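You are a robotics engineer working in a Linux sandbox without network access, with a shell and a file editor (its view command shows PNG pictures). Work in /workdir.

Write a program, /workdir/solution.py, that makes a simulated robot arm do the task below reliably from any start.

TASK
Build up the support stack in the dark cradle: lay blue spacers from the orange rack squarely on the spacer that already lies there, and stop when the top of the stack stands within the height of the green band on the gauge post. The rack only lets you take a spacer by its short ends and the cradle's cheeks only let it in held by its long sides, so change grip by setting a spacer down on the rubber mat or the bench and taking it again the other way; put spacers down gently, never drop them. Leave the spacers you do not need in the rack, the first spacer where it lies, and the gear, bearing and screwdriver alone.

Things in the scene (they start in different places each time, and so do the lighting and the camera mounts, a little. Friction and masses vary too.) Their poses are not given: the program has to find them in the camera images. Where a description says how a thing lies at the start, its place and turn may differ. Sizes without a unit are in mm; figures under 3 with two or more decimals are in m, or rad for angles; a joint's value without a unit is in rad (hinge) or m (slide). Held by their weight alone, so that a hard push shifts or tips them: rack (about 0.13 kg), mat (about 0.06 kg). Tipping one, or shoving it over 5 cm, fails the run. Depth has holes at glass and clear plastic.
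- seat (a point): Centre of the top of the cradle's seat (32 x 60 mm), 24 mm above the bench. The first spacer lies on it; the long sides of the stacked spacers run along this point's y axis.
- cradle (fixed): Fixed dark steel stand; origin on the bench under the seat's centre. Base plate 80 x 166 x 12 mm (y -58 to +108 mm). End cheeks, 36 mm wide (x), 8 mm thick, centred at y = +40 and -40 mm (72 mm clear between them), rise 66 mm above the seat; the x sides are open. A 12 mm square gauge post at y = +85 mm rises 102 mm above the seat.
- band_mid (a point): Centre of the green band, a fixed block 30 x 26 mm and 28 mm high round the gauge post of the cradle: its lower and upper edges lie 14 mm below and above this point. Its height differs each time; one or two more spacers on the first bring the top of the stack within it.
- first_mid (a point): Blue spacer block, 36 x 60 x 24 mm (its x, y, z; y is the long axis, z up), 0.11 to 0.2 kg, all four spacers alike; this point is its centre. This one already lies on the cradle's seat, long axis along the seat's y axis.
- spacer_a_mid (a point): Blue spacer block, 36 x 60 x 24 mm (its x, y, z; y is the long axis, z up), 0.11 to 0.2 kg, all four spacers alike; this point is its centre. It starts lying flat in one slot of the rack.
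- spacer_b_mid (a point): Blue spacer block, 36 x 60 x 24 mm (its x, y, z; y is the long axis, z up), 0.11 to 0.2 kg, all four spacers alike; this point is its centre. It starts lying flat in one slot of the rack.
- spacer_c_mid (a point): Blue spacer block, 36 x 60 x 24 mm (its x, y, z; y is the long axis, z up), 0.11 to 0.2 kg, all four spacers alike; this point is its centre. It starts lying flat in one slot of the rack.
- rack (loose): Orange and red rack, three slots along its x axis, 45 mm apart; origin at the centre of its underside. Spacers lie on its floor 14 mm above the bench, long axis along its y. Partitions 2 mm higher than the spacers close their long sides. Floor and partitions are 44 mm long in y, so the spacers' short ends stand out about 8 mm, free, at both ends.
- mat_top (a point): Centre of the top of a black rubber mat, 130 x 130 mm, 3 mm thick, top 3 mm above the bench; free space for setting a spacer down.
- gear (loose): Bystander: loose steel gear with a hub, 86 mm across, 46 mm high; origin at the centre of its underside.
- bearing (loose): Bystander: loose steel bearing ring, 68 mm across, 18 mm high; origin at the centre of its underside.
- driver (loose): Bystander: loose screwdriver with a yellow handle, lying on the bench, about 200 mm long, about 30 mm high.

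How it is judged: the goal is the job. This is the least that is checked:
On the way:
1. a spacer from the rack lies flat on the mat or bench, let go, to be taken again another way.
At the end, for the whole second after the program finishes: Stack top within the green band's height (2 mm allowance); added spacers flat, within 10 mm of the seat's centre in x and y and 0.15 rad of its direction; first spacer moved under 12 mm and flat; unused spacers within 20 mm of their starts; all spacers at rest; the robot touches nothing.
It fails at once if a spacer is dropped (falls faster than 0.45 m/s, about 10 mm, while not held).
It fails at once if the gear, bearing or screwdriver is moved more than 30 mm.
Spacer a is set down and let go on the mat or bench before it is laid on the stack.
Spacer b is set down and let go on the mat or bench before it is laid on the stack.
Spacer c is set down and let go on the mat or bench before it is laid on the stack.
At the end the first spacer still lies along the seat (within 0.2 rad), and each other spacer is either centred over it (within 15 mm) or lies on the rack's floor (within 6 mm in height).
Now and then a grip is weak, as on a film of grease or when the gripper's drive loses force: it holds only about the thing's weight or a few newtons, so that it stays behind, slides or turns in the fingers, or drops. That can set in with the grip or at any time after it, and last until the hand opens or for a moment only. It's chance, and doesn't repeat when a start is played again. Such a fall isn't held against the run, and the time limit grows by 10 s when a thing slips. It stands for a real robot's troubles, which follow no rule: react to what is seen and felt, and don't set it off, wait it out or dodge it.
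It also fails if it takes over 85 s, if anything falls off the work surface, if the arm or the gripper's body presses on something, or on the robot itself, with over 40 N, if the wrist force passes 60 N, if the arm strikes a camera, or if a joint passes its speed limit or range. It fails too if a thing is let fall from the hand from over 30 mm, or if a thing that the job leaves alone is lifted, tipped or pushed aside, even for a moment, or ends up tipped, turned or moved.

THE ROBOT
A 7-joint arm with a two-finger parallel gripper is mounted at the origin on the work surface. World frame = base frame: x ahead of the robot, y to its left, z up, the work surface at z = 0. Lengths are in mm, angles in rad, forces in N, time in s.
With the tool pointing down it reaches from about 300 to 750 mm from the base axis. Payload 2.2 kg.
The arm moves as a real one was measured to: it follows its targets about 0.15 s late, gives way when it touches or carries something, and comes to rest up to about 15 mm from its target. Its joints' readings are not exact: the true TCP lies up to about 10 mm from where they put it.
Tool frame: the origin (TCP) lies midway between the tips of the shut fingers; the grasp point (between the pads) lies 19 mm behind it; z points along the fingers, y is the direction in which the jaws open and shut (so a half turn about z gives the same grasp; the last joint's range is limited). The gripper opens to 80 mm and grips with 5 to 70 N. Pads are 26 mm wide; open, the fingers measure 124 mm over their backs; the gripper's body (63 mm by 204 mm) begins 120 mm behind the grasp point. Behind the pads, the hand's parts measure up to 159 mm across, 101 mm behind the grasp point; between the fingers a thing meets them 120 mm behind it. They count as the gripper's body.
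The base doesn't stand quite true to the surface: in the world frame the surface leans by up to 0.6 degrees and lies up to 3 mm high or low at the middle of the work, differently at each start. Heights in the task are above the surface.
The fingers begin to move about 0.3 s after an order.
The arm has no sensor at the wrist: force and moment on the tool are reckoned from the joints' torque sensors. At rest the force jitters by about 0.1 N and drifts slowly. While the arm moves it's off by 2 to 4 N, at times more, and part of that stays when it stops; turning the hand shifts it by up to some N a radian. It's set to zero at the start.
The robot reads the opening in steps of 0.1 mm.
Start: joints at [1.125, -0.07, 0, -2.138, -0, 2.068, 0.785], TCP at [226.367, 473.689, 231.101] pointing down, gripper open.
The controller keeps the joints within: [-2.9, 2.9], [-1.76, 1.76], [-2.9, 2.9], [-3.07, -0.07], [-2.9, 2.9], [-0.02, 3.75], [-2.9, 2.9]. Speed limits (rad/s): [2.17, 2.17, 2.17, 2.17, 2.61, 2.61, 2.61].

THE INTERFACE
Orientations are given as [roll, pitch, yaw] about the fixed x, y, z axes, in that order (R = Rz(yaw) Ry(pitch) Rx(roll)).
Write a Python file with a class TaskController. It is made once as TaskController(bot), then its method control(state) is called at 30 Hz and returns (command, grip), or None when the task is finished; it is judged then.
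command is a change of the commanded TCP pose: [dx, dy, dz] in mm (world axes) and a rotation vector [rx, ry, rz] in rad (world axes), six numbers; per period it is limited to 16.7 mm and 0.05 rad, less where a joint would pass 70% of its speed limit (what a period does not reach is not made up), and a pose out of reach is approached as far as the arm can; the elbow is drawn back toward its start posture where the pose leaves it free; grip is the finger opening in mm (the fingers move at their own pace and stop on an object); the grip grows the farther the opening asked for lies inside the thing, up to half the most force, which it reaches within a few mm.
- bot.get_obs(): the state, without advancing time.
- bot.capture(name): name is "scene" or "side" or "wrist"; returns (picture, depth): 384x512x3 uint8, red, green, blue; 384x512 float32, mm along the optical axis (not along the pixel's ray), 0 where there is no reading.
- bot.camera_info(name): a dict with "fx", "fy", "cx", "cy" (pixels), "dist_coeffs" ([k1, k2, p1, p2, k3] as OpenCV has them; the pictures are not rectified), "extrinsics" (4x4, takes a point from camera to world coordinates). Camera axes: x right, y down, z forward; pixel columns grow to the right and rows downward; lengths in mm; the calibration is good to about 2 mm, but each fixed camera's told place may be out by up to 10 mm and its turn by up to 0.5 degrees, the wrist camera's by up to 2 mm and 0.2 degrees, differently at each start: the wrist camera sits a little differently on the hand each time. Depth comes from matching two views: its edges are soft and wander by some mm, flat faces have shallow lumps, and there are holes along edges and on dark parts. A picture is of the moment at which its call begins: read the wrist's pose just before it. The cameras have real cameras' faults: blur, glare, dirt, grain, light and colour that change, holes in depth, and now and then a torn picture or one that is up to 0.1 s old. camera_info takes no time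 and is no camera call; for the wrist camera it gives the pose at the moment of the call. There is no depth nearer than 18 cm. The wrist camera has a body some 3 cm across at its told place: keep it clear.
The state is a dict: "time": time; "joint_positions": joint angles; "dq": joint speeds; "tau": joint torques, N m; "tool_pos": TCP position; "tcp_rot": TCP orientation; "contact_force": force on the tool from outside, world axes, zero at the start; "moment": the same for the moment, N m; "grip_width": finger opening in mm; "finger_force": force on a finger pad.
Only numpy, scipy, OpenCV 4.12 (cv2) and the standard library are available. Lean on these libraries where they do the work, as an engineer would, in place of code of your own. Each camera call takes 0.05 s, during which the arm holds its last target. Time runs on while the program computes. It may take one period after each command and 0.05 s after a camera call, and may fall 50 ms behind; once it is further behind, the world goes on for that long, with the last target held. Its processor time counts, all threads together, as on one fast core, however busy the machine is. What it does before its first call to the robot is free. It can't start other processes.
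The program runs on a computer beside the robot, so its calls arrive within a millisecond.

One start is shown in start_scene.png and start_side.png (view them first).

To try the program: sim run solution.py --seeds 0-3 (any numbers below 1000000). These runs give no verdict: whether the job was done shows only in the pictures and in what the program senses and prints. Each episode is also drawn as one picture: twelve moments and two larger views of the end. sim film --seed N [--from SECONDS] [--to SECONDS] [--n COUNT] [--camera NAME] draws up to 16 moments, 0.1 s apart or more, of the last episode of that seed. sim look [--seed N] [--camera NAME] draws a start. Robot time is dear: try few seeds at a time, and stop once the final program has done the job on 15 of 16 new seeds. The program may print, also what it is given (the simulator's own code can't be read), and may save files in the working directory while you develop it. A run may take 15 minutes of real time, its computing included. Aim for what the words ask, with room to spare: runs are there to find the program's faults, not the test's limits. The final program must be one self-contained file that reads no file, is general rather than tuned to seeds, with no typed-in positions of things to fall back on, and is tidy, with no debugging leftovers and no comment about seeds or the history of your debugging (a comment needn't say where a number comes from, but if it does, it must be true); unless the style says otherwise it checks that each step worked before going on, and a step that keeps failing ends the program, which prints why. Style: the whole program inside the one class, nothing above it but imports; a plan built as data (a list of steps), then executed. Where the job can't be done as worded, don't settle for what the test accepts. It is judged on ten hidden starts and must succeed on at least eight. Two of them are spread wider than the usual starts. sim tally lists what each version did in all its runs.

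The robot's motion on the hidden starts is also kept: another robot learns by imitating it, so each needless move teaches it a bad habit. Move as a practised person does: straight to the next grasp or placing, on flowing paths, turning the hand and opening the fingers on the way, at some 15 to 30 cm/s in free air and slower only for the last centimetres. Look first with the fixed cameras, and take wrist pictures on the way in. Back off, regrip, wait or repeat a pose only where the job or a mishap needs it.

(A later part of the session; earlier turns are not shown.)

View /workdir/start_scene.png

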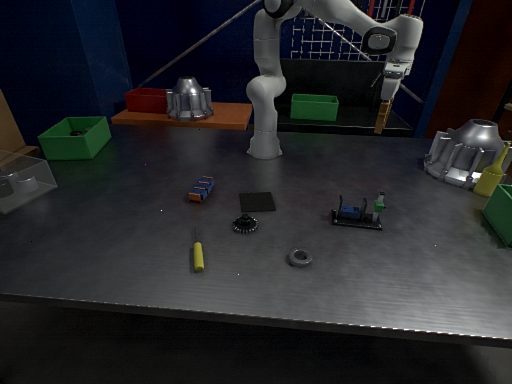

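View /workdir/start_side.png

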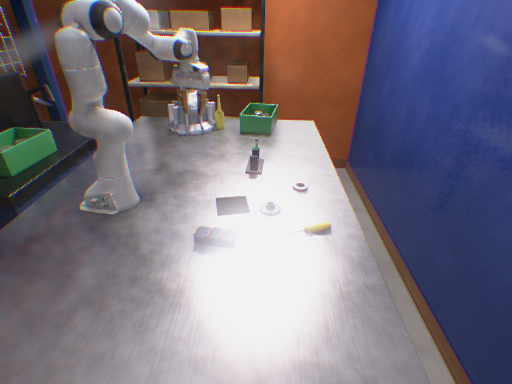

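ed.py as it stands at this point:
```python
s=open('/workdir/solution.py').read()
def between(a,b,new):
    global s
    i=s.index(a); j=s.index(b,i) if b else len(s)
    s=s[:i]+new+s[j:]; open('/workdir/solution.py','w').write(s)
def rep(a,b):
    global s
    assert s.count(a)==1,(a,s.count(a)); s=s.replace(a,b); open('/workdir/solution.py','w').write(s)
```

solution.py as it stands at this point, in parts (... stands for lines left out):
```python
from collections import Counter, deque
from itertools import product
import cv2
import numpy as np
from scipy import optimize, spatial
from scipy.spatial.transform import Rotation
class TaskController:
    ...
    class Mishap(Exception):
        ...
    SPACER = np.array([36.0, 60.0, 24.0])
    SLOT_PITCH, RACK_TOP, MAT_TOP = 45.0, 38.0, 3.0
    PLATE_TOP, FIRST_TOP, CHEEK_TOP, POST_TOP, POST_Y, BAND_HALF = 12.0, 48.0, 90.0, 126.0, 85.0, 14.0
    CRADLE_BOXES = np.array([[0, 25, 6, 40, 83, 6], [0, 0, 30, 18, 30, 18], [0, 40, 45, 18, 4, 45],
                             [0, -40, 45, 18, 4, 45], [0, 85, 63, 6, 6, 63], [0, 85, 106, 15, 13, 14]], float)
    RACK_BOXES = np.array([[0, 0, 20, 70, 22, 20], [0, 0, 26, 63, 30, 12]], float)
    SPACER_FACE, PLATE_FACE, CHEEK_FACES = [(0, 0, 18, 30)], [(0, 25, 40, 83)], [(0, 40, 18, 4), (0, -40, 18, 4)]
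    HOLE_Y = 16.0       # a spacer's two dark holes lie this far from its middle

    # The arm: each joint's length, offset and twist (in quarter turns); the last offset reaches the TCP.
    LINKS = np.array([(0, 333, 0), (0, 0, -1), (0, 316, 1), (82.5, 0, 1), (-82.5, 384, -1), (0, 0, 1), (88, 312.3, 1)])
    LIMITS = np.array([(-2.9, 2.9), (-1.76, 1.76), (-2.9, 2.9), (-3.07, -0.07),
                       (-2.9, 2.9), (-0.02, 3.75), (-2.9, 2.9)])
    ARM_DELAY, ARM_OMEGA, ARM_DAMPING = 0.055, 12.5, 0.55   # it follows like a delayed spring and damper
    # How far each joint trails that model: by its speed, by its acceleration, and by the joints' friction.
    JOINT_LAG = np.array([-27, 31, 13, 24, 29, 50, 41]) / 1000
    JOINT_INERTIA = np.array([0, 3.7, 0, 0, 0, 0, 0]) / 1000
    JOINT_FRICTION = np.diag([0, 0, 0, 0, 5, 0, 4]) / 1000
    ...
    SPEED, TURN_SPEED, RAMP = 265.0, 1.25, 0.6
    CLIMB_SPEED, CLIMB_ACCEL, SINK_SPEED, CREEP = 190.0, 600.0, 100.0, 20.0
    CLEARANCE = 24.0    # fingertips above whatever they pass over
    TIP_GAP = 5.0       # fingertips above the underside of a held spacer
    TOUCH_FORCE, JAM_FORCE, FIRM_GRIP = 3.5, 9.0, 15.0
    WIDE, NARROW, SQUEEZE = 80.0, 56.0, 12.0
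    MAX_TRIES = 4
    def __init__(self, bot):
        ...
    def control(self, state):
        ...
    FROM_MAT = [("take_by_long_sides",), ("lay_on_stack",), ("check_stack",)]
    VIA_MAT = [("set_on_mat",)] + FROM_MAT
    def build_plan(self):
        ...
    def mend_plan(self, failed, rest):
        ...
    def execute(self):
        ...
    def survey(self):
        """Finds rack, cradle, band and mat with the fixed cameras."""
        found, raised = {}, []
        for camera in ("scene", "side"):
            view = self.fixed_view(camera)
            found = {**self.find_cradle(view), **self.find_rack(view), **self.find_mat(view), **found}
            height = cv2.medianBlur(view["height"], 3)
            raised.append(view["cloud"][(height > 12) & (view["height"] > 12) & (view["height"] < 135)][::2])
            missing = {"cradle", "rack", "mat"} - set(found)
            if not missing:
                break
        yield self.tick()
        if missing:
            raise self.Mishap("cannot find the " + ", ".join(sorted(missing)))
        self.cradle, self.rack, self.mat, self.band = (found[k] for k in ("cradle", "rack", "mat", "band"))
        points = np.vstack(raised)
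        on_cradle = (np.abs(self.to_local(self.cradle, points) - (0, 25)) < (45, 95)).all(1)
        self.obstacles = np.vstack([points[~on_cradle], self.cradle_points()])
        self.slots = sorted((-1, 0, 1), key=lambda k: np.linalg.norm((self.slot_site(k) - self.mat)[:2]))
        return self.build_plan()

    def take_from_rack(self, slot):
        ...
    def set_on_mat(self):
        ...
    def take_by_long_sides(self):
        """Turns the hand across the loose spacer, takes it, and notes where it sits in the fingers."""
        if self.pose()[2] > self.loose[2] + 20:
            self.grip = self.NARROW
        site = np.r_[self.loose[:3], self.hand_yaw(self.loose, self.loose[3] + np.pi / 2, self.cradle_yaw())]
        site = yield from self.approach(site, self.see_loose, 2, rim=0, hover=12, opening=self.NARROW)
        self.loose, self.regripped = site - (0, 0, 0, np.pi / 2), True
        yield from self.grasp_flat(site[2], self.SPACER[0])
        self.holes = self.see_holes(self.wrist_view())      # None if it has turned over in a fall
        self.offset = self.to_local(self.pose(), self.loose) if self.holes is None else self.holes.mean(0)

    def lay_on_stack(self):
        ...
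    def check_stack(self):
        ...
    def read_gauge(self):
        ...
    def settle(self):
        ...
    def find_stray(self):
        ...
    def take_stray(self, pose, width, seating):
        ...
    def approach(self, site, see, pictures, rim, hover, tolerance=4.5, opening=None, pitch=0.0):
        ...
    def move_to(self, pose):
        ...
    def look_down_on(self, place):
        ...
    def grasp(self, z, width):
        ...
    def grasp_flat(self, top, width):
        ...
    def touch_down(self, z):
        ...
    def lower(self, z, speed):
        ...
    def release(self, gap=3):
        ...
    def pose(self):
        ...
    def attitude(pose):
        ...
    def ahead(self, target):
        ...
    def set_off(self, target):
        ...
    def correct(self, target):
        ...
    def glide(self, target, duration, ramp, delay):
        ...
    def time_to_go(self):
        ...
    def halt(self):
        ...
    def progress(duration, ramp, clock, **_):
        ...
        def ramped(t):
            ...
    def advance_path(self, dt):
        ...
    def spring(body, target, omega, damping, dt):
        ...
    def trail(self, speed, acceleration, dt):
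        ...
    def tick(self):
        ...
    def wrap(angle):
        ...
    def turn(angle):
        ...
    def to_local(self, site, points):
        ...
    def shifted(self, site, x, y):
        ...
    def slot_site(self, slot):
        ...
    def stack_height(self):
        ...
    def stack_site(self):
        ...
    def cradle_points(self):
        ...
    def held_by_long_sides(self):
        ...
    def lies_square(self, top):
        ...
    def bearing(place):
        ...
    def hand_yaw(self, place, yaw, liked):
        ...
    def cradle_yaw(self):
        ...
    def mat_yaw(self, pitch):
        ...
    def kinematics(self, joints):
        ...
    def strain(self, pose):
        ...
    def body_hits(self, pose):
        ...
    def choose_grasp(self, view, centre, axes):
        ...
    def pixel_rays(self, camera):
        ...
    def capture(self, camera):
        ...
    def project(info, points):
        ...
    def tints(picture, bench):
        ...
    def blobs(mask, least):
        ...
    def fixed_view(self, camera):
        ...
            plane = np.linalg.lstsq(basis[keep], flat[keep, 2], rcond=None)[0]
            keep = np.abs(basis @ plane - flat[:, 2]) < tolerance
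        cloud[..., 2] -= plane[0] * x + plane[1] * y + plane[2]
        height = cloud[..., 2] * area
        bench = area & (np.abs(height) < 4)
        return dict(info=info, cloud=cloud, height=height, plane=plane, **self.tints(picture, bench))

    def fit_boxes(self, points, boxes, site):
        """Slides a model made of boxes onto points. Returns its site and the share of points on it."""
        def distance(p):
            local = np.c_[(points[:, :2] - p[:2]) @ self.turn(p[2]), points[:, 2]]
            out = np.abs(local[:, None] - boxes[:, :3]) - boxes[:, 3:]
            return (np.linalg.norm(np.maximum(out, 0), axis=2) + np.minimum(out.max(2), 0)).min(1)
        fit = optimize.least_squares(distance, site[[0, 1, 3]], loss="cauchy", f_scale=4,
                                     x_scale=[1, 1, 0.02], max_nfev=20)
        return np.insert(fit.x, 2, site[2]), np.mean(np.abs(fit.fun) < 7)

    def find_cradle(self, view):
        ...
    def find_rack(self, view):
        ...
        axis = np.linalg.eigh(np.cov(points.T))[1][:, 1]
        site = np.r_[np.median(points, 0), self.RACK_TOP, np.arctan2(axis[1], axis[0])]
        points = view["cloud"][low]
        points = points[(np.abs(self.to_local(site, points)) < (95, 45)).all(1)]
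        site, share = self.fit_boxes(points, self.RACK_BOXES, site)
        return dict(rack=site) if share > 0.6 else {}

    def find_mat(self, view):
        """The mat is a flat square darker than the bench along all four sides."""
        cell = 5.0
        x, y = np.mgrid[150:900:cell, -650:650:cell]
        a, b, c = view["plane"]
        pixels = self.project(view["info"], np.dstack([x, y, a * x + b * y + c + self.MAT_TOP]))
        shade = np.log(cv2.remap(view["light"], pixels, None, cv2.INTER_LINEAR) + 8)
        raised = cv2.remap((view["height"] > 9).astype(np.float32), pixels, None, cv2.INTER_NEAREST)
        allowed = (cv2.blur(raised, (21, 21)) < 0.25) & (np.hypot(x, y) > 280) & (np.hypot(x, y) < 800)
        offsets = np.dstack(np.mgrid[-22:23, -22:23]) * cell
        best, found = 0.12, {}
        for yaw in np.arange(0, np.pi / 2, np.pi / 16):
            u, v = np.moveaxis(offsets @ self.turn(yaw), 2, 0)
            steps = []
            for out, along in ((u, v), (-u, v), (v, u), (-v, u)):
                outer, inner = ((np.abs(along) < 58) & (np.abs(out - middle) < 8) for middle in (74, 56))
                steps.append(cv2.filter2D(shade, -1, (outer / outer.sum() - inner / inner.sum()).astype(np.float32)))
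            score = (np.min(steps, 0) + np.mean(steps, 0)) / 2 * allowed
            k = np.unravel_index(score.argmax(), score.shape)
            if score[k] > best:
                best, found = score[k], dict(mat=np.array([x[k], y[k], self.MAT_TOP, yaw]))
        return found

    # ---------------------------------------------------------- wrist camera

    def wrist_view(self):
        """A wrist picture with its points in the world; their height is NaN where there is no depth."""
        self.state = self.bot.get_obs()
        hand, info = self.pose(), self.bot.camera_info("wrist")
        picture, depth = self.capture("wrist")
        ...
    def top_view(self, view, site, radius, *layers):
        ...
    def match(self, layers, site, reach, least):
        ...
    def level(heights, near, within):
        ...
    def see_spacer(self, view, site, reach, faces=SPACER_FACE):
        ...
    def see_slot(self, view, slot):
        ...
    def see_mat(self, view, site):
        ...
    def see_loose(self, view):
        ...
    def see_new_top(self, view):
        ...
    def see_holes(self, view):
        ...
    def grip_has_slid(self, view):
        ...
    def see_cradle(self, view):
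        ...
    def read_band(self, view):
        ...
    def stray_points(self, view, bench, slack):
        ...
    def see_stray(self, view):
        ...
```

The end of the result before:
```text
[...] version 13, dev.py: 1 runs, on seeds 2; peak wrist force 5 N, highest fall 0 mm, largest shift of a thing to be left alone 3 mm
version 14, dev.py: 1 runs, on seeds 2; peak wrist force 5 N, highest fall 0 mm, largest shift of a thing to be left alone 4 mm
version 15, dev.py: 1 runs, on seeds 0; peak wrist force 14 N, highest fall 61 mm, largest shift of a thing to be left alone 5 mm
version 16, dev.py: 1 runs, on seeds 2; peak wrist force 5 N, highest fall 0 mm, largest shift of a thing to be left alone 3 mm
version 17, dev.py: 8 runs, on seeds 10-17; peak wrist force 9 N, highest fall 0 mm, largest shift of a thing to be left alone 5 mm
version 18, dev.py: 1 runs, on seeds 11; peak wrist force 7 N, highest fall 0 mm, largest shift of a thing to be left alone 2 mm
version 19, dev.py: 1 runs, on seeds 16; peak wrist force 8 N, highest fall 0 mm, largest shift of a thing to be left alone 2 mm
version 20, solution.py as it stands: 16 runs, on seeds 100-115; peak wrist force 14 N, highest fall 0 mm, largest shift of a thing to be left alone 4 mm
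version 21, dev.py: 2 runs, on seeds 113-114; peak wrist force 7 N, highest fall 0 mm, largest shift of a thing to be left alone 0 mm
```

```bash
cd /workdir && sed -n 950,1000p solution.py; cat lib.py harness.py; cat > sv.py <<'E'
from lib import *
import solution,time,glob,sys
np.set_printoptions(precision=2,suppress=True,linewidth=200)
d=pickle.load(open('data/fix_0.pkl','rb'));print(type(d), d.keys() if isinstance(d,dict) else len(d))
for k,v in d.items(): print(k,type(v),len(v), [type(x) for x in v][:4])
E
python3 sv.py
```

```text
        patches = self.blobs(mask, 150 if "hand" in view else 15)
        return view["cloud"][patches[0]].astype(float) if patches else None

    def see_stray(self, view):
        """Centre and axes (as columns) of the stray spacer, from its largest face in view, if that is seen whole."""
        points = self.stray_points(view, self.bench, 4)
        if points is None:
            return None
        reach = np.linalg.norm(view["cloud"] - np.median(points, 0).astype(np.float32), axis=2) < 45
        points = np.vstack([points, view["cloud"][reach & (view["blue"] > 0.12) & (view["height"] > self.bench + 6)
                                                  & (view["height"] <= self.bench + 16)]])
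        a, b, c = points[np.random.default_rng(0).integers(len(points), size=(3, 150))]
        normals = np.cross(b - a, c - a)
        normals /= np.linalg.norm(normals, axis=1, keepdims=True) + 1e-9
        inside = (np.abs(points @ normals.T - np.sum(a * normals, 1)) < 1.8) & (np.abs(normals[:, 2]) > 0.5)
        face = points[inside[:, inside.sum(0).argmax()]]
        if len(face) < 100:
            return None
        middle = face.mean(0)
        basis = np.linalg.svd(face - middle, full_matrices=False)[2]
        flat = (face - middle) @ basis[:2].T
        crowd = spatial.cKDTree(flat).query_ball_point(flat, 3, return_length=True)
        corners = cv2.boxPoints(cv2.minAreaRect(flat[crowd > 0.4 * np.median(crowd)].astype(np.float32))) @ basis[:2]
        sides = sorted((corners[1] - corners[0], corners[2] - corners[1]), key=np.linalg.norm)
        lengths = np.linalg.norm(sides, axis=1)
        up = basis[2] * np.sign(basis[2, 2])
        for short, long, thick in ((0, 1, 2), (2, 1, 0), (2, 0, 1)):
            if np.abs(lengths - self.SPACER[[short, long]]).max() < 5:
                axes = np.zeros((3, 3))
                axes[:, short], axes[:, long], axes[:, thick] = sides[0] / lengths[0], sides[1] / lengths[1], up
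                centre = middle + corners.mean(0) - up * self.SPACER[thick] / 2
                if centre[2] - np.abs(axes[2]) @ self.SPACER / 2 > self.bench - 6:
                    return centre, axes
        return None
import numpy as np, cv2, pickle
def rays(info):
    u,v=np.meshgrid(np.arange(512.),np.arange(384.))
    K=np.array([[info['fx'],0,info['cx']],[0,info['fy'],info['cy']],[0,0,1]])
    n=cv2.undistortPoints(np.stack([u,v],-1).reshape(-1,1,2),K,np.array(info['dist_coeffs'],float)).reshape(384,512,2)
    return np.concatenate([n,np.ones((384,512,1))],-1)
def cloud(info,d):
    T=info['extrinsics']; return (rays(info)*d[...,None])@T[:3,:3].T+T[:3,3]
def proj(info,P):
    T=np.linalg.inv(info['extrinsics']);K=np.array([[info['fx'],0,info['cx']],[0,info['fy'],info['cy']],[0,0,1]])
    P=np.asarray(P,float); sh=P.shape[:-1]
    return cv2.projectPoints(P.reshape(-1,3)@T[:3,:3].T+T[:3,3],np.zeros(3),np.zeros(3),K,np.array(info['dist_coeffs'],float))[0].reshape(*sh,2)


import pickle as _pk
_Base = TaskController
class _Bot:
    def __init__(s, bot): s.b = bot; s.pics = []
    def get_obs(s): return s.b.get_obs()
    def camera_info(s, n): return s.b.camera_info(n)
    def capture(s, n):
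        st, i = s.b.get_obs(), s.b.camera_info(n); r = s.b.capture(n); s.pics.append((n, st, i, *r)); return r
class TaskController(_Base):
    def __init__(s, bot):
        np.set_printoptions(precision=2, suppress=True, linewidth=200)
        s.log = []; s.ev = []; s.cur = ''; s.notes = []
        super().__init__(_Bot(bot))
        for n in ('see_slot', 'see_loose', 'see_mat', 'see_cradle', 'see_holes', 'see_stray', 'see_new_top'):
            if hasattr(s, n): setattr(s, n, s.wrapf(n, getattr(s, n)))
        for n in ('take_from_rack', 'set_on_mat', 'take_by_long_sides', 'lay_on_stack', 'check_stack', 'grasp', 'touch_down', 'release', 'find_stray', 'take_stray'):
            if hasattr(s, n): setattr(s, n, s.wrapg(n, getattr(s, n)))
    def wrapf(s, n, f):
        def g(*a):
            snap = {k: np.copy(getattr(s, k)) for k in ('rack', 'cradle', 'bench', 'stacked', 'slots')}
            r = f(*a); s.ev.append((s.state['time'], n, len(s.bot.pics) - 1, r, a[1:], snap))
            if n == 'see_new_top': s.notes.append('top None' if r is None else 'top %s z%.1f a%.3f' % (s.to_local(s.cradle, r).round(1), r[2] - s.stack_site()[2] - 24, s.wrap(r[3] - s.cradle[3])))
            return r
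        return g
    def wrapg(s, n, f):
        def g(*a, **k):
            s.cur = n; r = yield from f(*a, **k)
            if n == 'touch_down': s.notes.append('td %.1f' % r)
            return r
        return g
    def hook(s, r): return r
    def control(s, st):
        try: r = super().control(st)
        except Exception:
            import traceback; print(traceback.format_exc()); r = None
        if r is not None: r = s.hook(r)
        s.log.append((st, s.cur, s.ref.copy(), s.goal.copy(), s.smooth[0]-s.pose(), s.grip)); st["sent"] = (s.sent[-1][0], s.commanded.copy())
        if r is None or (st['time'] > 83 and not hasattr(s, 'dumped')):
            s.dumped = 1
            fn = '/workdir/data/run_%d.pkl' % (abs(s.bot.pics[0][2]['extrinsics'][:3, 3].sum()) * 100)
            _pk.dump(dict(log=s.log, ev=s.ev, pics=s.bot.pics), open(fn, 'wb')); print(fn, 'band', np.array(s.band_readings), 't %.1f' % st['time'], ' | '.join(s.notes))
        return r
<class 'dict'> dict_keys(['state', 'scene', 'side', 'wrist'])
state <class 'dict'> 10 [<class 'str'>, <class 'str'>, <class 'str'>, <class 'str'>]
scene <class 'dict'> 2 [<class 'str'>, <class 'str'>]
side <class 'dict'> 2 [<class 'str'>, <class 'str'>]
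wrist <class 'dict'> 2 [<class 'str'>, <class 'str'>]
```

```bash
cd /workdir && cat > sv.py <<'E'
from lib import *
import solution,time,glob,sys
np.set_printoptions(precision=2,suppress=True,linewidth=200)
class B:
    def __init__(s,d,veil=0):
        s.veil=veil;s.k=0
        if 'pics' in d:
            s.st=d['pics'][0][1];s.c={}
            for p in d['pics']: s.c.setdefault(p[0],[]).append(p[2:])
        else:
            s.st=d['state'];s.c={}
            for n in('scene','side','wrist'):
                v=list(d[n].values());i=[x for x in v if isinstance(x,dict)][0];sh=[x for x in v if not isinstance(x,dict)][0]
                s.c[n]=[(i,*x) for x in sh]
    def get_obs(s): return s.st
    def capture(s,n):
        L=s.c[n][:3];s.k+=1;p,d=L[s.k%len(L)][1:]
        if s.veil: p=np.clip(p*(1-s.veil)+s.veil*235+np.random.randn(*p.shape)*2,0,255).astype(np.uint8)
        return p,d
    def camera_info(s,n): return s.c.get(n,s.c['scene'])[0][0]
def mk(f,veil=0): return solution.TaskController(B(pickle.load(open(f,'rb')),veil))
if __name__=='__main__':
    c=mk('data/s113.pkl');v=c.fixed_view('scene');p=c.bot.c['scene'][0][1]
    g=lambda a,s:cv2.applyColorMap(np.clip(a*s,0,255).astype(np.uint8),cv2.COLORMAP_JET)
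    cv2.imwrite('pics/p.png',cv2.resize(np.vstack([np.hstack([p[...,::-1],g(v['height'],1.9)]),np.hstack([g(v['blue'],1275),g(v['green'],1275)])]),None,fx=1.5,fy=1.5))
E
python3 sv.py
```

View /workdir/pics/p.png

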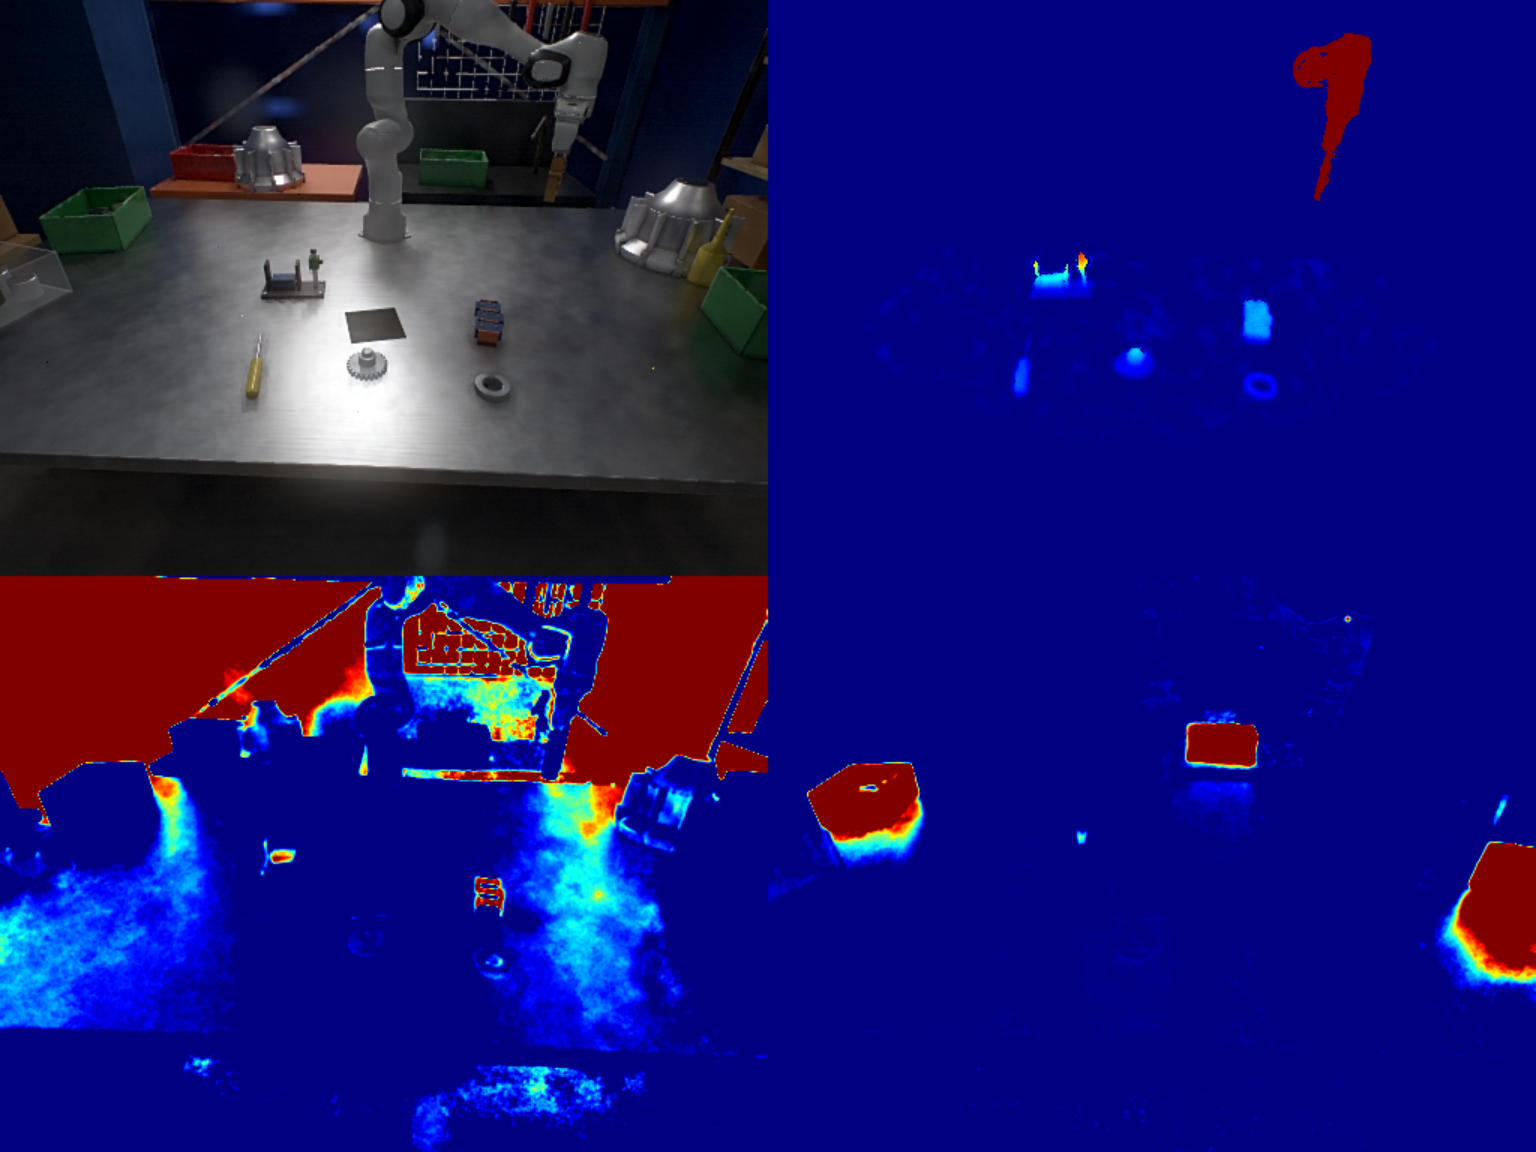

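```bash
cd /workdir && cat > e.py <<'E'
from ed import *
between('    def fit_boxes(', '    def find_mat(', '''    def box_distance(self, points, boxes, x, y, yaw):
        """Distance of each point from the surface of a model made of boxes."""
        local = np.c_[(points[:, :2] - (x, y)) @ self.turn(yaw), points[:, 2]]
        out = np.abs(local[:, None] - boxes[:, :3]) - boxes[:, 3:]
        return (np.linalg.norm(np.maximum(out, 0), axis=2) + np.minimum(out.max(2), 0)).min(1)

    def fit_boxes(self, points, boxes, site):
        """Slides a model made of boxes onto points. Returns its site and the share of points on it."""
        fit = optimize.least_squares(lambda p: self.box_distance(points, boxes, *p), site[[0, 1, 3]],
                                     loss="cauchy", f_scale=4, x_scale=[1, 1, 0.02], max_nfev=20)
        return np.insert(fit.x, 2, site[2]), np.mean(np.abs(fit.fun) < 7)

    def find_cradle(self, view):
        """The band is the greenest part of a tall patch; the cradle's shape is tried all round it."""
        cloud, height = view["cloud"], view["height"]
        raised, fits = cloud[(height > 16) & (height < 130)], []
        for patch in self.blobs((height > 50) & (height < 125), 10):
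            green = view["green"][patch]
            tint = np.sort(green)[-5]
            if tint < 0.02:
                continue
            post = np.median(cloud[patch][green > min(tint / 2, 0.12)], 0).astype(float)
            boxes = self.CRADLE_BOXES.copy()
            boxes[-1, 2] = post[2]
            points = raised[np.linalg.norm((raised - post)[:, :2], axis=1) < 160]
            sites = [self.shifted(np.r_[post[:2], 0, yaw], 0, -self.POST_Y) for yaw in np.arange(-np.pi, np.pi, 0.25)]
            some = points[::len(points) // 200 + 1]
            site = max(sites, key=lambda s: some[:, 2] ** 2 @ (self.box_distance(some, boxes, *s[[0, 1, 3]]) < 12))
            points = points[(np.abs(self.to_local(site, points) - (0, 25)) < (45, 95)).all(1)]
            site, share = self.fit_boxes(points, boxes, site)
            if share > 0.6 and np.ptp(self.to_local(site, points)[:, 1]) > self.POST_Y:
                middle = post[2] - 5     # the band's top face is among its points
                fits.append((share * tint, dict(cradle=site, band=middle)))
        return max(fits, key=lambda fit: fit[0], default=(0, {}))[1]

    def find_rack(self, view):
        """The rack is a low patch that is both blue and orange, if only faintly in glare."""
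        low = (view["height"] > 18) & (view["height"] < 58)
        for tint in (0.1, 0.05, 0.025):
            blue, orange = view["blue"] > tint, view["red"] > 1.5 * tint
            patches = [(min(orange[b].sum(), blue[b].sum()), b) for b in self.blobs(low & (blue | orange), 40)]
            score, patch = max(patches, key=lambda p: p[0], default=(0, None))
            if score < 6:
                continue
            points = view["cloud"][patch][:, :2]
            axis = np.linalg.eigh(np.cov(points.T))[1][:, 1]
            if np.ptp(points @ axis) < 2 * self.SLOT_PITCH:
                continue
            site = np.r_[np.median(points, 0), self.RACK_TOP, np.arctan2(axis[1], axis[0])]
            points = view["cloud"][low]
            points = points[(np.abs(self.to_local(site, points)) < (95, 45)).all(1)]
            site, share = self.fit_boxes(points, self.RACK_BOXES, site)
            if share > 0.6:
                return dict(rack=site)
        return {}

''')
rep('''        self.holes = self.see_holes(self.wrist_view())      # None if it has turned over in a fall
        self.offset = self.to_local(self.pose(), self.loose) if self.holes is None else self.holes.mean(0)
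''','''        self.offset = self.to_local(self.pose(), self.loose) * (1, 0)       # the jaws centre it sideways
        self.holes = self.see_holes(self.wrist_view())
        if self.holes is not None:
            self.offset = self.holes.mean(0)
''')
E
python3 e.py; cat > sv2.py <<'E'
from sv import *
import v1
for f in sorted(glob.glob('data/s*.pkl')+glob.glob('data/fix*.pkl')):
    d=pickle.load(open(f,'rb'))
    o=v1.TaskController(B(d));v=o.fixed_view('scene');ref={**o.find_cradle(v),**o.find_rack(v),**o.find_mat(v)}
    for cam in('scene','side'):
        if cam not in o.bot.c: continue
        out=[]
        for veil in (0,.4,.65):
            c=solution.TaskController(B(d,veil));v=c.fixed_view(cam);t=time.process_time();r={**c.find_cradle(v),**c.find_rack(v)};t=time.process_time()-t;r.update(c.find_mat(v))
            ref={**r,**ref}
            s=''
            for k in('cradle','rack','mat'):
                s+=' %s'%k[0]+('  --/----' if k not in r else '%4.0f/%4.2f'%(np.linalg.norm((r[k]-ref[k])[:2]),abs(np.angle(np.exp(1j*(r[k][3]-ref[k][3])*{'c':1,'r':2,'m':0}[k[0]])))))
            out.append(s+' b%3.0f'%(r.get('band',np.nan)-ref.get('band',0))+' %.2f'%t)
        print('%-9s %-5s'%(f[5:-4],cam),' |'.join(out))
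E
python3 sv2.py
```

```text
fix_0     scene  c   6/0.00 r   0/0.00 m   0/0.00 b  0 0.03 | c   0/0.00 r   0/0.00 m  --/---- b  0 0.04 | c   6/0.00 r   0/0.00 m  --/---- b  2 0.03
fix_0     side   c   6/0.01 r   6/0.15 m  11/0.00 b  6 0.03 | c   6/0.01 r   6/0.15 m  10/0.00 b  6 0.02 | c   6/0.01 r   6/0.15 m  10/0.00 b  6 0.02
fix_1     scene  c   0/0.01 r   0/0.00 m   0/0.00 b  0 0.03 | c   1/0.01 r   1/0.06 m   0/0.00 b  1 0.03 | c   1/0.01 r   2/0.23 m  --/---- b  3 0.03
fix_1     side   c   8/0.07 r   9/0.15 m  11/0.00 b -3 0.02 | c   8/0.02 r   9/0.14 m  11/0.00 b -3 0.02 | c   8/0.07 r   9/0.14 m  --/---- b -3 0.02
fix_2     scene  c   0/0.00 r   0/0.00 m   0/0.00 b  0 0.03 | c   0/0.00 r   0/0.03 m   0/0.00 b  1 0.03 | c   0/0.00 r   0/0.03 m  --/---- b  2 0.03
fix_2     side   c  15/0.08 r  12/0.07 m  11/0.00 b  6 0.02 | c  15/0.08 r  12/0.06 m  11/0.00 b  6 0.02 | c  15/0.08 r  12/0.07 m 585/0.00 b  7 0.02
fix_3     scene  c   0/0.00 r   0/0.00 m   0/0.00 b  0 0.02 | c   0/0.00 r   0/0.00 m   0/0.00 b  1 0.03 | c   0/0.00 r   0/0.00 m  --/---- b  1 0.03
fix_3     side   c  13/0.08 r  11/0.04 m   5/0.00 b  0 0.02 | c  13/0.08 r  11/0.03 m   5/0.00 b  3 0.02 | c  13/0.07 r  11/0.03 m  --/---- b  4 0.02
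fix_4     scene  c   0/0.00 r   0/0.00 m   0/0.00 b  0 0.03 | c   0/0.00 r   0/0.01 m   5/0.00 b  1 0.03 | c   0/0.00 r   0/0.01 m   5/0.00 b  1 0.04
fix_4     side   c   5/0.00 r   4/0.03 m   5/0.00 b  3 0.06 | c   5/0.00 r   4/0.03 m  --/---- b  3 0.03 | c   5/0.00 r   4/0.05 m  --/---- b  3 0.02
fix_5     scene  c   0/0.00 r   0/0.00 m   0/0.00 b  0 0.03 | c   0/0.00 r   0/0.00 m  --/---- b  0 0.03 | c   0/0.00 r   0/0.00 m  --/---- b  1 0.03
fix_5     side   c   1/0.09 r  10/0.03 m   7/0.00 b  9 0.03 | c   1/0.09 r  10/0.03 m   7/0.00 b  9 0.02 | c   1/0.09 r  10/0.02 m   7/0.00 b  9 0.02
fix_6     scene  c   0/0.00 r   0/0.00 m   0/0.00 b  0 0.03 | c   0/0.00 r  37/0.27 m   0/0.00 b  0 0.04 | c   0/0.00 r  --/---- m   0/0.00 b  1 0.03
fix_6     side   c   7/0.07 r  17/0.26 m   5/0.00 b -3 0.03 | c   7/0.07 r  17/0.26 m 756/0.00 b -2 0.03 | c   7/0.04 r  17/0.26 m 756/0.00 b -3 0.03
fix_7     scene  c   1/0.00 r   0/0.00 m   0/0.00 b  0 0.02 | c   1/0.00 r   0/0.01 m  --/---- b -0 0.03 | c   1/0.00 r   0/0.01 m  --/---- b -0 0.03
fix_7     side   c   7/0.08 r   2/0.01 m  11/0.00 b  4 0.03 | c   6/0.07 r   2/0.01 m  11/0.00 b  4 0.03 | c   6/0.07 r   2/0.01 m  --/---- b  4 0.03
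s0        scene  c   0/0.00 r   0/0.00 m   0/0.00 b  0 0.03 | c   0/0.00 r   0/0.00 m   0/0.00 b  1 0.03 | c   0/0.00 r   0/0.01 m  --/---- b  1 0.03
s1        scene  c   0/0.01 r   0/0.00 m   0/0.00 b  0 0.04 | c   0/0.01 r   0/0.00 m   0/0.00 b  1 0.04 | c   0/0.01 r   0/0.01 m  --/---- b  3 0.03
s10       scene  c   0/0.00 r   0/0.00 m   0/0.00 b  0 0.03 | c   0/0.00 r   0/0.00 m   0/0.00 b  2 0.03 | c   0/0.00 r   0/0.00 m  --/---- b  2 0.03
s11       scene  c   0/0.00 r   0/0.00 m   0/0.00 b  0 0.03 | c   0/0.00 r   0/0.00 m   0/0.00 b  2 0.03 | c   0/0.00 r   0/0.02 m   0/0.00 b  3 0.03
s113      scene  c   0/0.00 r   0/0.00 m   0/0.00 b  0 0.03 | c   0/0.00 r   0/0.01 m   5/0.00 b  3 0.03 | c  --/---- r   0/0.01 m   5/0.00 bnan 0.01
s113      side   c  12/0.11 r   3/0.07 m  11/0.00 b  2 0.03 | c  12/0.11 r   4/0.11 m  --/---- b  4 0.04 | c  12/0.11 r   3/0.08 m  --/---- b  4 0.03
s114      scene  c   0/0.00 r   0/0.00 m   0/0.00 b  0 0.03 | c   0/0.00 r   0/0.01 m   0/0.00 b  0 0.03 | c   0/0.00 r   0/0.02 m  --/---- b -0 0.03
s12       scene  c   0/0.00 r   0/0.00 m   0/0.00 b  0 0.03 | c   0/0.00 r   0/0.00 m   5/0.00 b  0 0.03 | c   0/0.00 r   0/0.00 m  --/---- b -1 0.03
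s13       scene  c   0/0.00 r   0/0.00 m   0/0.00 b  0 0.03 | c   0/0.00 r   0/0.01 m   0/0.00 b  0 0.03 | c   0/0.00 r   0/0.01 m  --/---- b  0 0.03
s14       scene  c   0/0.00 r   0/0.00 m   0/0.00 b  0 0.10 | c   0/0.00 r   0/0.00 m   0/0.00 b  0 0.04 | c   0/0.00 r   0/0.03 m  --/---- b  0 0.04
s15       scene  c   0/0.00 r   0/0.00 m   0/0.00 b  0 0.03 | c   0/0.00 r   0/0.00 m   0/0.00 b  1 0.03 | c   0/0.00 r   0/0.00 m  --/---- b  2 0.03
s16       scene  c   0/0.00 r   0/0.00 m   0/0.00 b  0 0.03 | c   0/0.00 r   0/0.00 m  --/---- b  0 0.03 | c   0/0.00 r   1/0.07 m  --/---- b  1 0.03
s17       scene  c   0/0.00 r   0/0.00 m   0/0.00 b  0 0.03 | c   0/0.00 r   0/0.01 m  --/---- b  1 0.04 | c   0/0.00 r   0/0.00 m  --/---- b  2 0.03
s2        scene  c   0/0.00 r   0/0.00 m   0/0.00 b  0 0.03 | c   0/0.00 r   1/0.04 m   5/0.00 b  2 0.04 | c   0/0.00 r   1/0.04 m  --/---- b  3 0.03
s3        scene  c   0/0.00 r   0/0.00 m   0/0.00 b  0 0.02 | c   0/0.01 r   0/0.01 m   0/0.00 b  2 0.03 | c   0/0.01 r   0/0.00 m  --/---- b  2 0.03
s4        scene  c   0/0.00 r   0/0.00 m   0/0.00 b  0 0.03 | c   0/0.00 r   0/0.00 m   5/0.00 b  1 0.03 | c   0/0.00 r   0/0.00 m   5/0.00 b  1 0.03
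s5        scene  c   0/0.00 r   0/0.00 m   0/0.00 b  0 0.03 | c   0/0.00 r   0/0.00 m  --/---- b  1 0.03 | c   0/0.00 r   0/0.00 m  --/---- b  0 0.03
s6        scene  c   0/0.00 r   0/0.00 m   0/0.00 b  0 0.03 | c   0/0.00 r   0/0.08 m   0/0.00 b  2 0.03 | c   0/0.00 r  --/---- m   0/0.00 b  2 0.02
s7        scene  c   0/0.00 r   0/0.00 m   0/0.00 b  0 0.02 | c   0/0.00 r   0/0.01 m  --/---- b  1 0.03 | c   0/0.00 r   0/0.00 m  --/---- b  1 0.02
s8        scene  c   0/0.00 r   0/0.00 m   0/0.00 b  0 0.03 | c   0/0.01 r   0/0.01 m   0/0.00 b  0 0.03 | c   0/0.01 r   0/0.00 m  --/---- b  1 0.04
s9        scene  c   0/0.00 r   0/0.00 m   0/0.00 b  0 0.03 | c   0/0.00 r   0/0.00 m   0/0.00 b  1 0.04 | c   0/0.00 r   0/0.00 m  --/---- b  2 0.04
```

```bash
cd /workdir && cat > sv3.py <<'E'
from sv import *
import inspect,textwrap
src=textwrap.dedent(inspect.getsource(solution.TaskController.find_mat)).replace('best, found = 0.12, {}','best, found = 0.12, {};S=[]').replace('        k = np.unr','        S.append(score);k = np.unr').replace('return found','return np.max(S,0),x,y')
exec(src)
for f in sorted(glob.glob('data/s*.pkl')+glob.glob('data/fix*.pkl')):
    d=pickle.load(open(f,'rb'));o=[]
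    for cam in('scene','side'):
      for veil in(0,.4):
        c=solution.TaskController(B(d,veil))
        if cam not in c.bot.c: continue
        t=time.process_time();S,x,y=find_mat(c,c.fixed_view(cam));k=np.unravel_index(S.argmax(),S.shape);T=S*(np.hypot(x-x[k],y-y[k])>80);j=np.unravel_index(T.argmax(),S.shape)
        o.append('%.2f (%4d %4d) 2nd %.2f (%4d %4d)'%(S[k],x[k],y[k],T[j],x[j],y[j]))
    print('%-6s'%f[5:-4],' | '.join(o))
E
python3 sv3.py
```

```text
fix_0  0.58 ( 450   80) 2nd 0.14 ( 495 -325) | 0.11 ( 450   80) 2nd 0.03 ( 545  340) | 0.70 ( 445   70) 2nd 0.14 ( 465  280) | 0.27 ( 450   70) 2nd 0.05 ( 465  280)
fix_1  0.76 ( 580   -5) 2nd 0.15 ( 275  535) | 0.21 ( 580   -5) 2nd 0.06 ( 275  530) | 0.51 ( 570  -10) 2nd 0.12 ( 445 -200) | 0.19 ( 570  -10) 2nd 0.06 ( 445 -200)
fix_2  0.49 ( 425  -15) 2nd 0.14 ( 660  -55) | 0.13 ( 425  -15) 2nd 0.03 ( 675 -210) | 0.82 ( 435  -20) 2nd 0.18 ( 525  185) | 0.30 ( 435  -20) 2nd 0.14 ( 505 -595)
fix_3  0.51 ( 555  -60) 2nd 0.16 ( 470  355) | 0.20 ( 555  -60) 2nd 0.05 ( 470  355) | 0.71 ( 560  -60) 2nd 0.13 ( 360  535) | 0.24 ( 560  -60) 2nd 0.04 ( 465 -330)
fix_4  0.94 ( 535   10) 2nd 0.14 ( 435 -430) | 0.39 ( 540   10) 2nd 0.04 ( 430 -430) | 0.45 ( 535    5) 2nd 0.10 ( 600 -285) | 0.11 ( 535    5) 2nd 0.03 ( 600 -270)
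fix_5  0.29 ( 515  -30) 2nd 0.17 ( 605  280) | 0.09 ( 515  -30) 2nd 0.04 ( 605  310) | 0.78 ( 510  -25) 2nd 0.16 ( 495  450) | 0.38 ( 510  -25) 2nd 0.06 ( 500 -245)
fix_6  0.99 ( 465   90) 2nd 0.10 ( 545  100) | 0.45 ( 465   90) 2nd 0.05 ( 545  100) | 0.48 ( 465   95) 2nd 0.13 ( 160 -600) | 0.14 ( 160 -600) 2nd 0.13 ( 495 -590)
fix_7  0.41 ( 415  -75) 2nd 0.12 ( 600  200) | 0.08 ( 415  -75) 2nd 0.02 ( 600  200) | 0.42 ( 410  -85) 2nd 0.11 ( 610 -255) | 0.15 ( 410  -85) 2nd 0.04 ( 605 -255)
s0     0.54 ( 450   80) 2nd 0.12 ( 495 -325) | 0.12 ( 450   80) 2nd 0.03 ( 550  355)
s1     0.76 ( 580   -5) 2nd 0.15 ( 275  535) | 0.21 ( 580   -5) 2nd 0.06 ( 275  530)
s10    0.70 ( 585   65) 2nd 0.15 ( 720 -275) | 0.21 ( 585   65) 2nd 0.06 ( 655  230)
s11    1.39 ( 490  -15) 2nd 0.18 ( 480 -525) | 0.40 ( 490  -15) 2nd 0.05 ( 575    0)
s113   0.82 ( 545   -5) 2nd 0.14 ( 670  240) | 0.37 ( 545  -10) 2nd 0.04 ( 180 -235) | 0.47 ( 550  -15) 2nd 0.13 ( 330 -130) | 0.09 ( 550  -15) 2nd 0.03 ( 330 -130)
s114   0.68 ( 490   30) 2nd 0.12 ( 580   30) | 0.18 ( 490   30) 2nd 0.03 ( 580   30)
s12    0.39 ( 440   85) 2nd 0.09 ( 720   -5) | 0.15 ( 440   90) 2nd 0.03 ( 620 -235)
s13    0.50 ( 420 -130) 2nd 0.10 ( 600  260) | 0.17 ( 420 -130) 2nd 0.04 ( 590  215)
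s14    0.61 ( 500   95) 2nd 0.09 ( 695  185) | 0.19 ( 500   95) 2nd 0.03 ( 675 -150)
s15    0.65 ( 435   45) 2nd 0.11 ( 625 -285) | 0.15 ( 435   45) 2nd 0.02 ( 640 -240)
s16    0.23 ( 475   50) 2nd 0.06 ( 655  230) | 0.06 ( 475   50) 2nd 0.02 ( 655  235)
s17    0.29 ( 430  -35) 2nd 0.13 ( 630 -410) | 0.09 ( 430  -35) 2nd 0.05 ( 695  205)
s2     0.49 ( 425  -15) 2nd 0.14 ( 660  -55) | 0.13 ( 425  -10) 2nd 0.04 ( 485 -235)
s3     0.52 ( 555  -60) 2nd 0.14 ( 475  350) | 0.20 ( 555  -60) 2nd 0.05 ( 475  350)
s4     0.91 ( 535   10) 2nd 0.14 ( 435 -430) | 0.40 ( 540   10) 2nd 0.04 ( 575 -260)
s5     0.30 ( 515  -30) 2nd 0.16 ( 600  240) | 0.09 ( 515  -25) 2nd 0.04 ( 605  310)
s6     0.99 ( 465   90) 2nd 0.11 ( 545  100) | 0.45 ( 465   90) 2nd 0.05 ( 545  100)
s7     0.41 ( 415  -75) 2nd 0.12 ( 600  195) | 0.07 ( 415  -75) 2nd 0.02 ( 690 -215)
s8     0.74 ( 480   50) 2nd 0.10 ( 395 -250) | 0.23 ( 480   50) 2nd 0.05 ( 395 -250)
s9     0.61 ( 500    5) 2nd 0.14 ( 680  170) | 0.17 ( 500    5) 2nd 0.04 ( 495  425)
```

```bash
cd /workdir && grep -n "self.mat\b" solution.py; cat > e.py <<'E'
from ed import *
between('    def find_mat(', '    # ---------------------------------------------------------- wrist camera', '''    def mat_scores(self, view):
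        """For each place on the bench, how much darker a flat square there is than its four surroundings."""
        x, y = self.BENCH_GRID
        a, b, c = view["plane"]
        pixels = self.project(view["info"], np.dstack([x, y, a * x + b * y + c + self.MAT_TOP]))
        shade = np.log(cv2.remap(view["light"], pixels, None, cv2.INTER_LINEAR, borderMode=cv2.BORDER_REPLICATE) + 8)
        raised = cv2.remap((view["height"] > 9).astype(np.float32), pixels, None, cv2.INTER_NEAREST)
        allowed = (cv2.blur(raised, (21, 21)) < 0.25) & (np.hypot(x, y) > 280) & (np.hypot(x, y) < 800)
        offsets = np.dstack(np.mgrid[-22:23, -22:23]) * self.CELL
        scores = np.zeros(x.shape, np.float32)
        for yaw in np.arange(0, np.pi / 2, np.pi / 16):
            u, v = np.moveaxis(offsets @ self.turn(yaw), 2, 0)
            steps = []
            for out, along in ((u, v), (-u, v), (v, u), (-v, u)):
                outer, inner = ((np.abs(along) < 58) & (np.abs(out - middle) < 8) for middle in (74, 56))
                steps.append(cv2.filter2D(shade, -1, (outer / outer.sum() - inner / inner.sum()).astype(np.float32)))
            scores = np.maximum(scores, (np.min(steps, 0) + np.mean(steps, 0)) / 2 * allowed)
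        return cv2.blur(cv2.dilate(scores, np.ones((3, 3))), (3, 3))    # the cameras disagree by a cell or two

    def find_mat(self, scores, margin):
        """The best place for the mat, if it beats every other by the given factor."""
        x, y = self.BENCH_GRID
        best = np.unravel_index(scores.argmax(), scores.shape)
        rival = scores[np.hypot(x - x[best], y - y[best]) > 80].max()
        return dict(mat=np.array([x[best], y[best], self.MAT_TOP, 0])) if scores[best] > margin * rival else {}

''')
rep('''        found, raised = {}, []
        for camera in ("scene", "side"):
            view = self.fixed_view(camera)
            found = {**self.find_cradle(view), **self.find_rack(view), **self.find_mat(view), **found}
''','''        found, raised, scores = {}, [], 0
        for camera, margin in (("scene", 2.2), ("side", 1.25)):
            view = self.fixed_view(camera)
            scores += self.mat_scores(view)
            found = {**self.find_cradle(view), **self.find_rack(view), **self.find_mat(scores, margin), **found}
''')
rep('"""Finds rack, cradle, band and mat with the fixed cameras."""','"""Finds rack, cradle, band and mat with the scene camera, and with the side camera too if in doubt."""')
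rep('''from its middle

''','''from its middle
    CELL = 5.0
    BENCH_GRID = np.mgrid[150:900:CELL, -650:650:CELL]      # covers all that the arm can reach ahead of it

''')
E
python3 e.py; cat > sv4.py <<'E'
from sv import *
for f in sorted(glob.glob('data/s*.pkl')+glob.glob('data/fix*.pkl')):
    d=pickle.load(open(f,'rb'));o=[]
    for veil in(0,.4,.6):
        c=solution.TaskController(B(d,veil));c.bot.c.setdefault('side',c.bot.c['scene'])
        try: list(c.survey());o.append('%d %s'%(c.bot.k//3,c.mat[:2]))
        except c.Mishap as e:o.append(str(e))
    print('%-6s'%f[5:-4],' | '.join(o))
E
python3 sv4.py; awk 'length>120' solution.py
```

```text
139:        self.cradle, self.rack, self.mat, self.band = (found[k] for k in ("cradle", "rack", "mat", "band"))
143:        self.slots = sorted((-1, 0, 1), key=lambda k: np.linalg.norm((self.slot_site(k) - self.mat)[:2]))
150:        site = np.r_[self.loose[:3], self.hand_yaw(self.loose, self.loose[3], self.bearing(self.mat))]
159:        site = np.r_[self.mat[:2], self.bench + self.MAT_TOP, self.mat_yaw(pitch)]
577:        return self.hand_yaw(self.cradle, self.cradle[3] + np.pi / 2, self.bearing(self.cradle - self.mat))
582:            yaws = self.bearing(self.mat) + np.arange(-1.5, 2.5, 0.25)
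583:            poses = [np.r_[self.mat[:2], 30, yaw, pitch, 0] for yaw in yaws]
586:            return self.hand_yaw(self.mat, self.goal[3], self.goal[3])
589:        halfway = np.clip(self.goal[3] + spare / 2, self.bearing(self.mat) - 0.95, self.bearing(self.mat) + 1.6)
fix_0  1 [450.  80.] | 1 [450.  80.] | 1 [450.  80.]
fix_1  1 [580.  -5.] | 1 [580.  -5.] | 1 [580.  -5.]
fix_2  1 [425. -15.] | 1 [425. -15.] | 1 [425. -10.]
fix_3  1 [555. -60.] | 1 [555. -60.] | 1 [555. -60.]
fix_4  1 [535.  10.] | 1 [540.  10.] | 1 [540.  10.]
fix_5  2 [510. -25.] | 2 [510. -25.] | 2 [510. -25.]
fix_6  1 [465.  90.] | 1 [465.  90.] | 1 [465.  90.]
fix_7  1 [415. -75.] | 1 [415. -75.] | 1 [415. -75.]
s0     1 [450.  80.] | 1 [450.  80.] | 1 [450.  80.]
s1     1 [580.  -5.] | 1 [580.  -5.] | 1 [580.  -5.]
s10    1 [585.  65.] | 1 [585.  65.] | 1 [585.  65.]
s11    1 [490. -15.] | 1 [490. -15.] | 1 [490. -15.]
s113   1 [545.  -5.] | 1 [545. -10.] | 2 [545. -10.]
s114   1 [490.  30.] | 1 [490.  30.] | 1 [490.  30.]
s12    1 [440.  85.] | 1 [440.  90.] | 1 [440.  90.]
s13    1 [ 420. -130.] | 1 [ 420. -130.] | 1 [ 420. -130.]
s14    1 [500.  95.] | 1 [500.  95.] | 1 [500.  95.]
s15    1 [435.  45.] | 1 [435.  45.] | 1 [435.  45.]
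s16    1 [475.  50.] | 1 [475.  50.] | 1 [475.  50.]
s17    1 [430. -35.] | 2 [430. -35.] | 2 [430. -35.]
s2     1 [425. -15.] | 1 [425. -15.] | 1 [425. -15.]
s3     1 [555. -60.] | 1 [555. -60.] | 1 [555. -60.]
s4     1 [535.  10.] | 1 [540.  10.] | 1 [540.  10.]
s5     2 [515. -30.] | 2 [515. -25.] | 1 [515. -30.]
s6     1 [465.  90.] | 1 [465.  90.] | 1 [465.  90.]
s7     1 [415. -75.] | 1 [415. -75.] | 1 [415. -75.]
s8     1 [480.  50.] | 1 [480.  50.] | 1 [480.  50.]
s9     1 [500.   5.] | 1 [500.   5.] | 1 [500.   5.]
```

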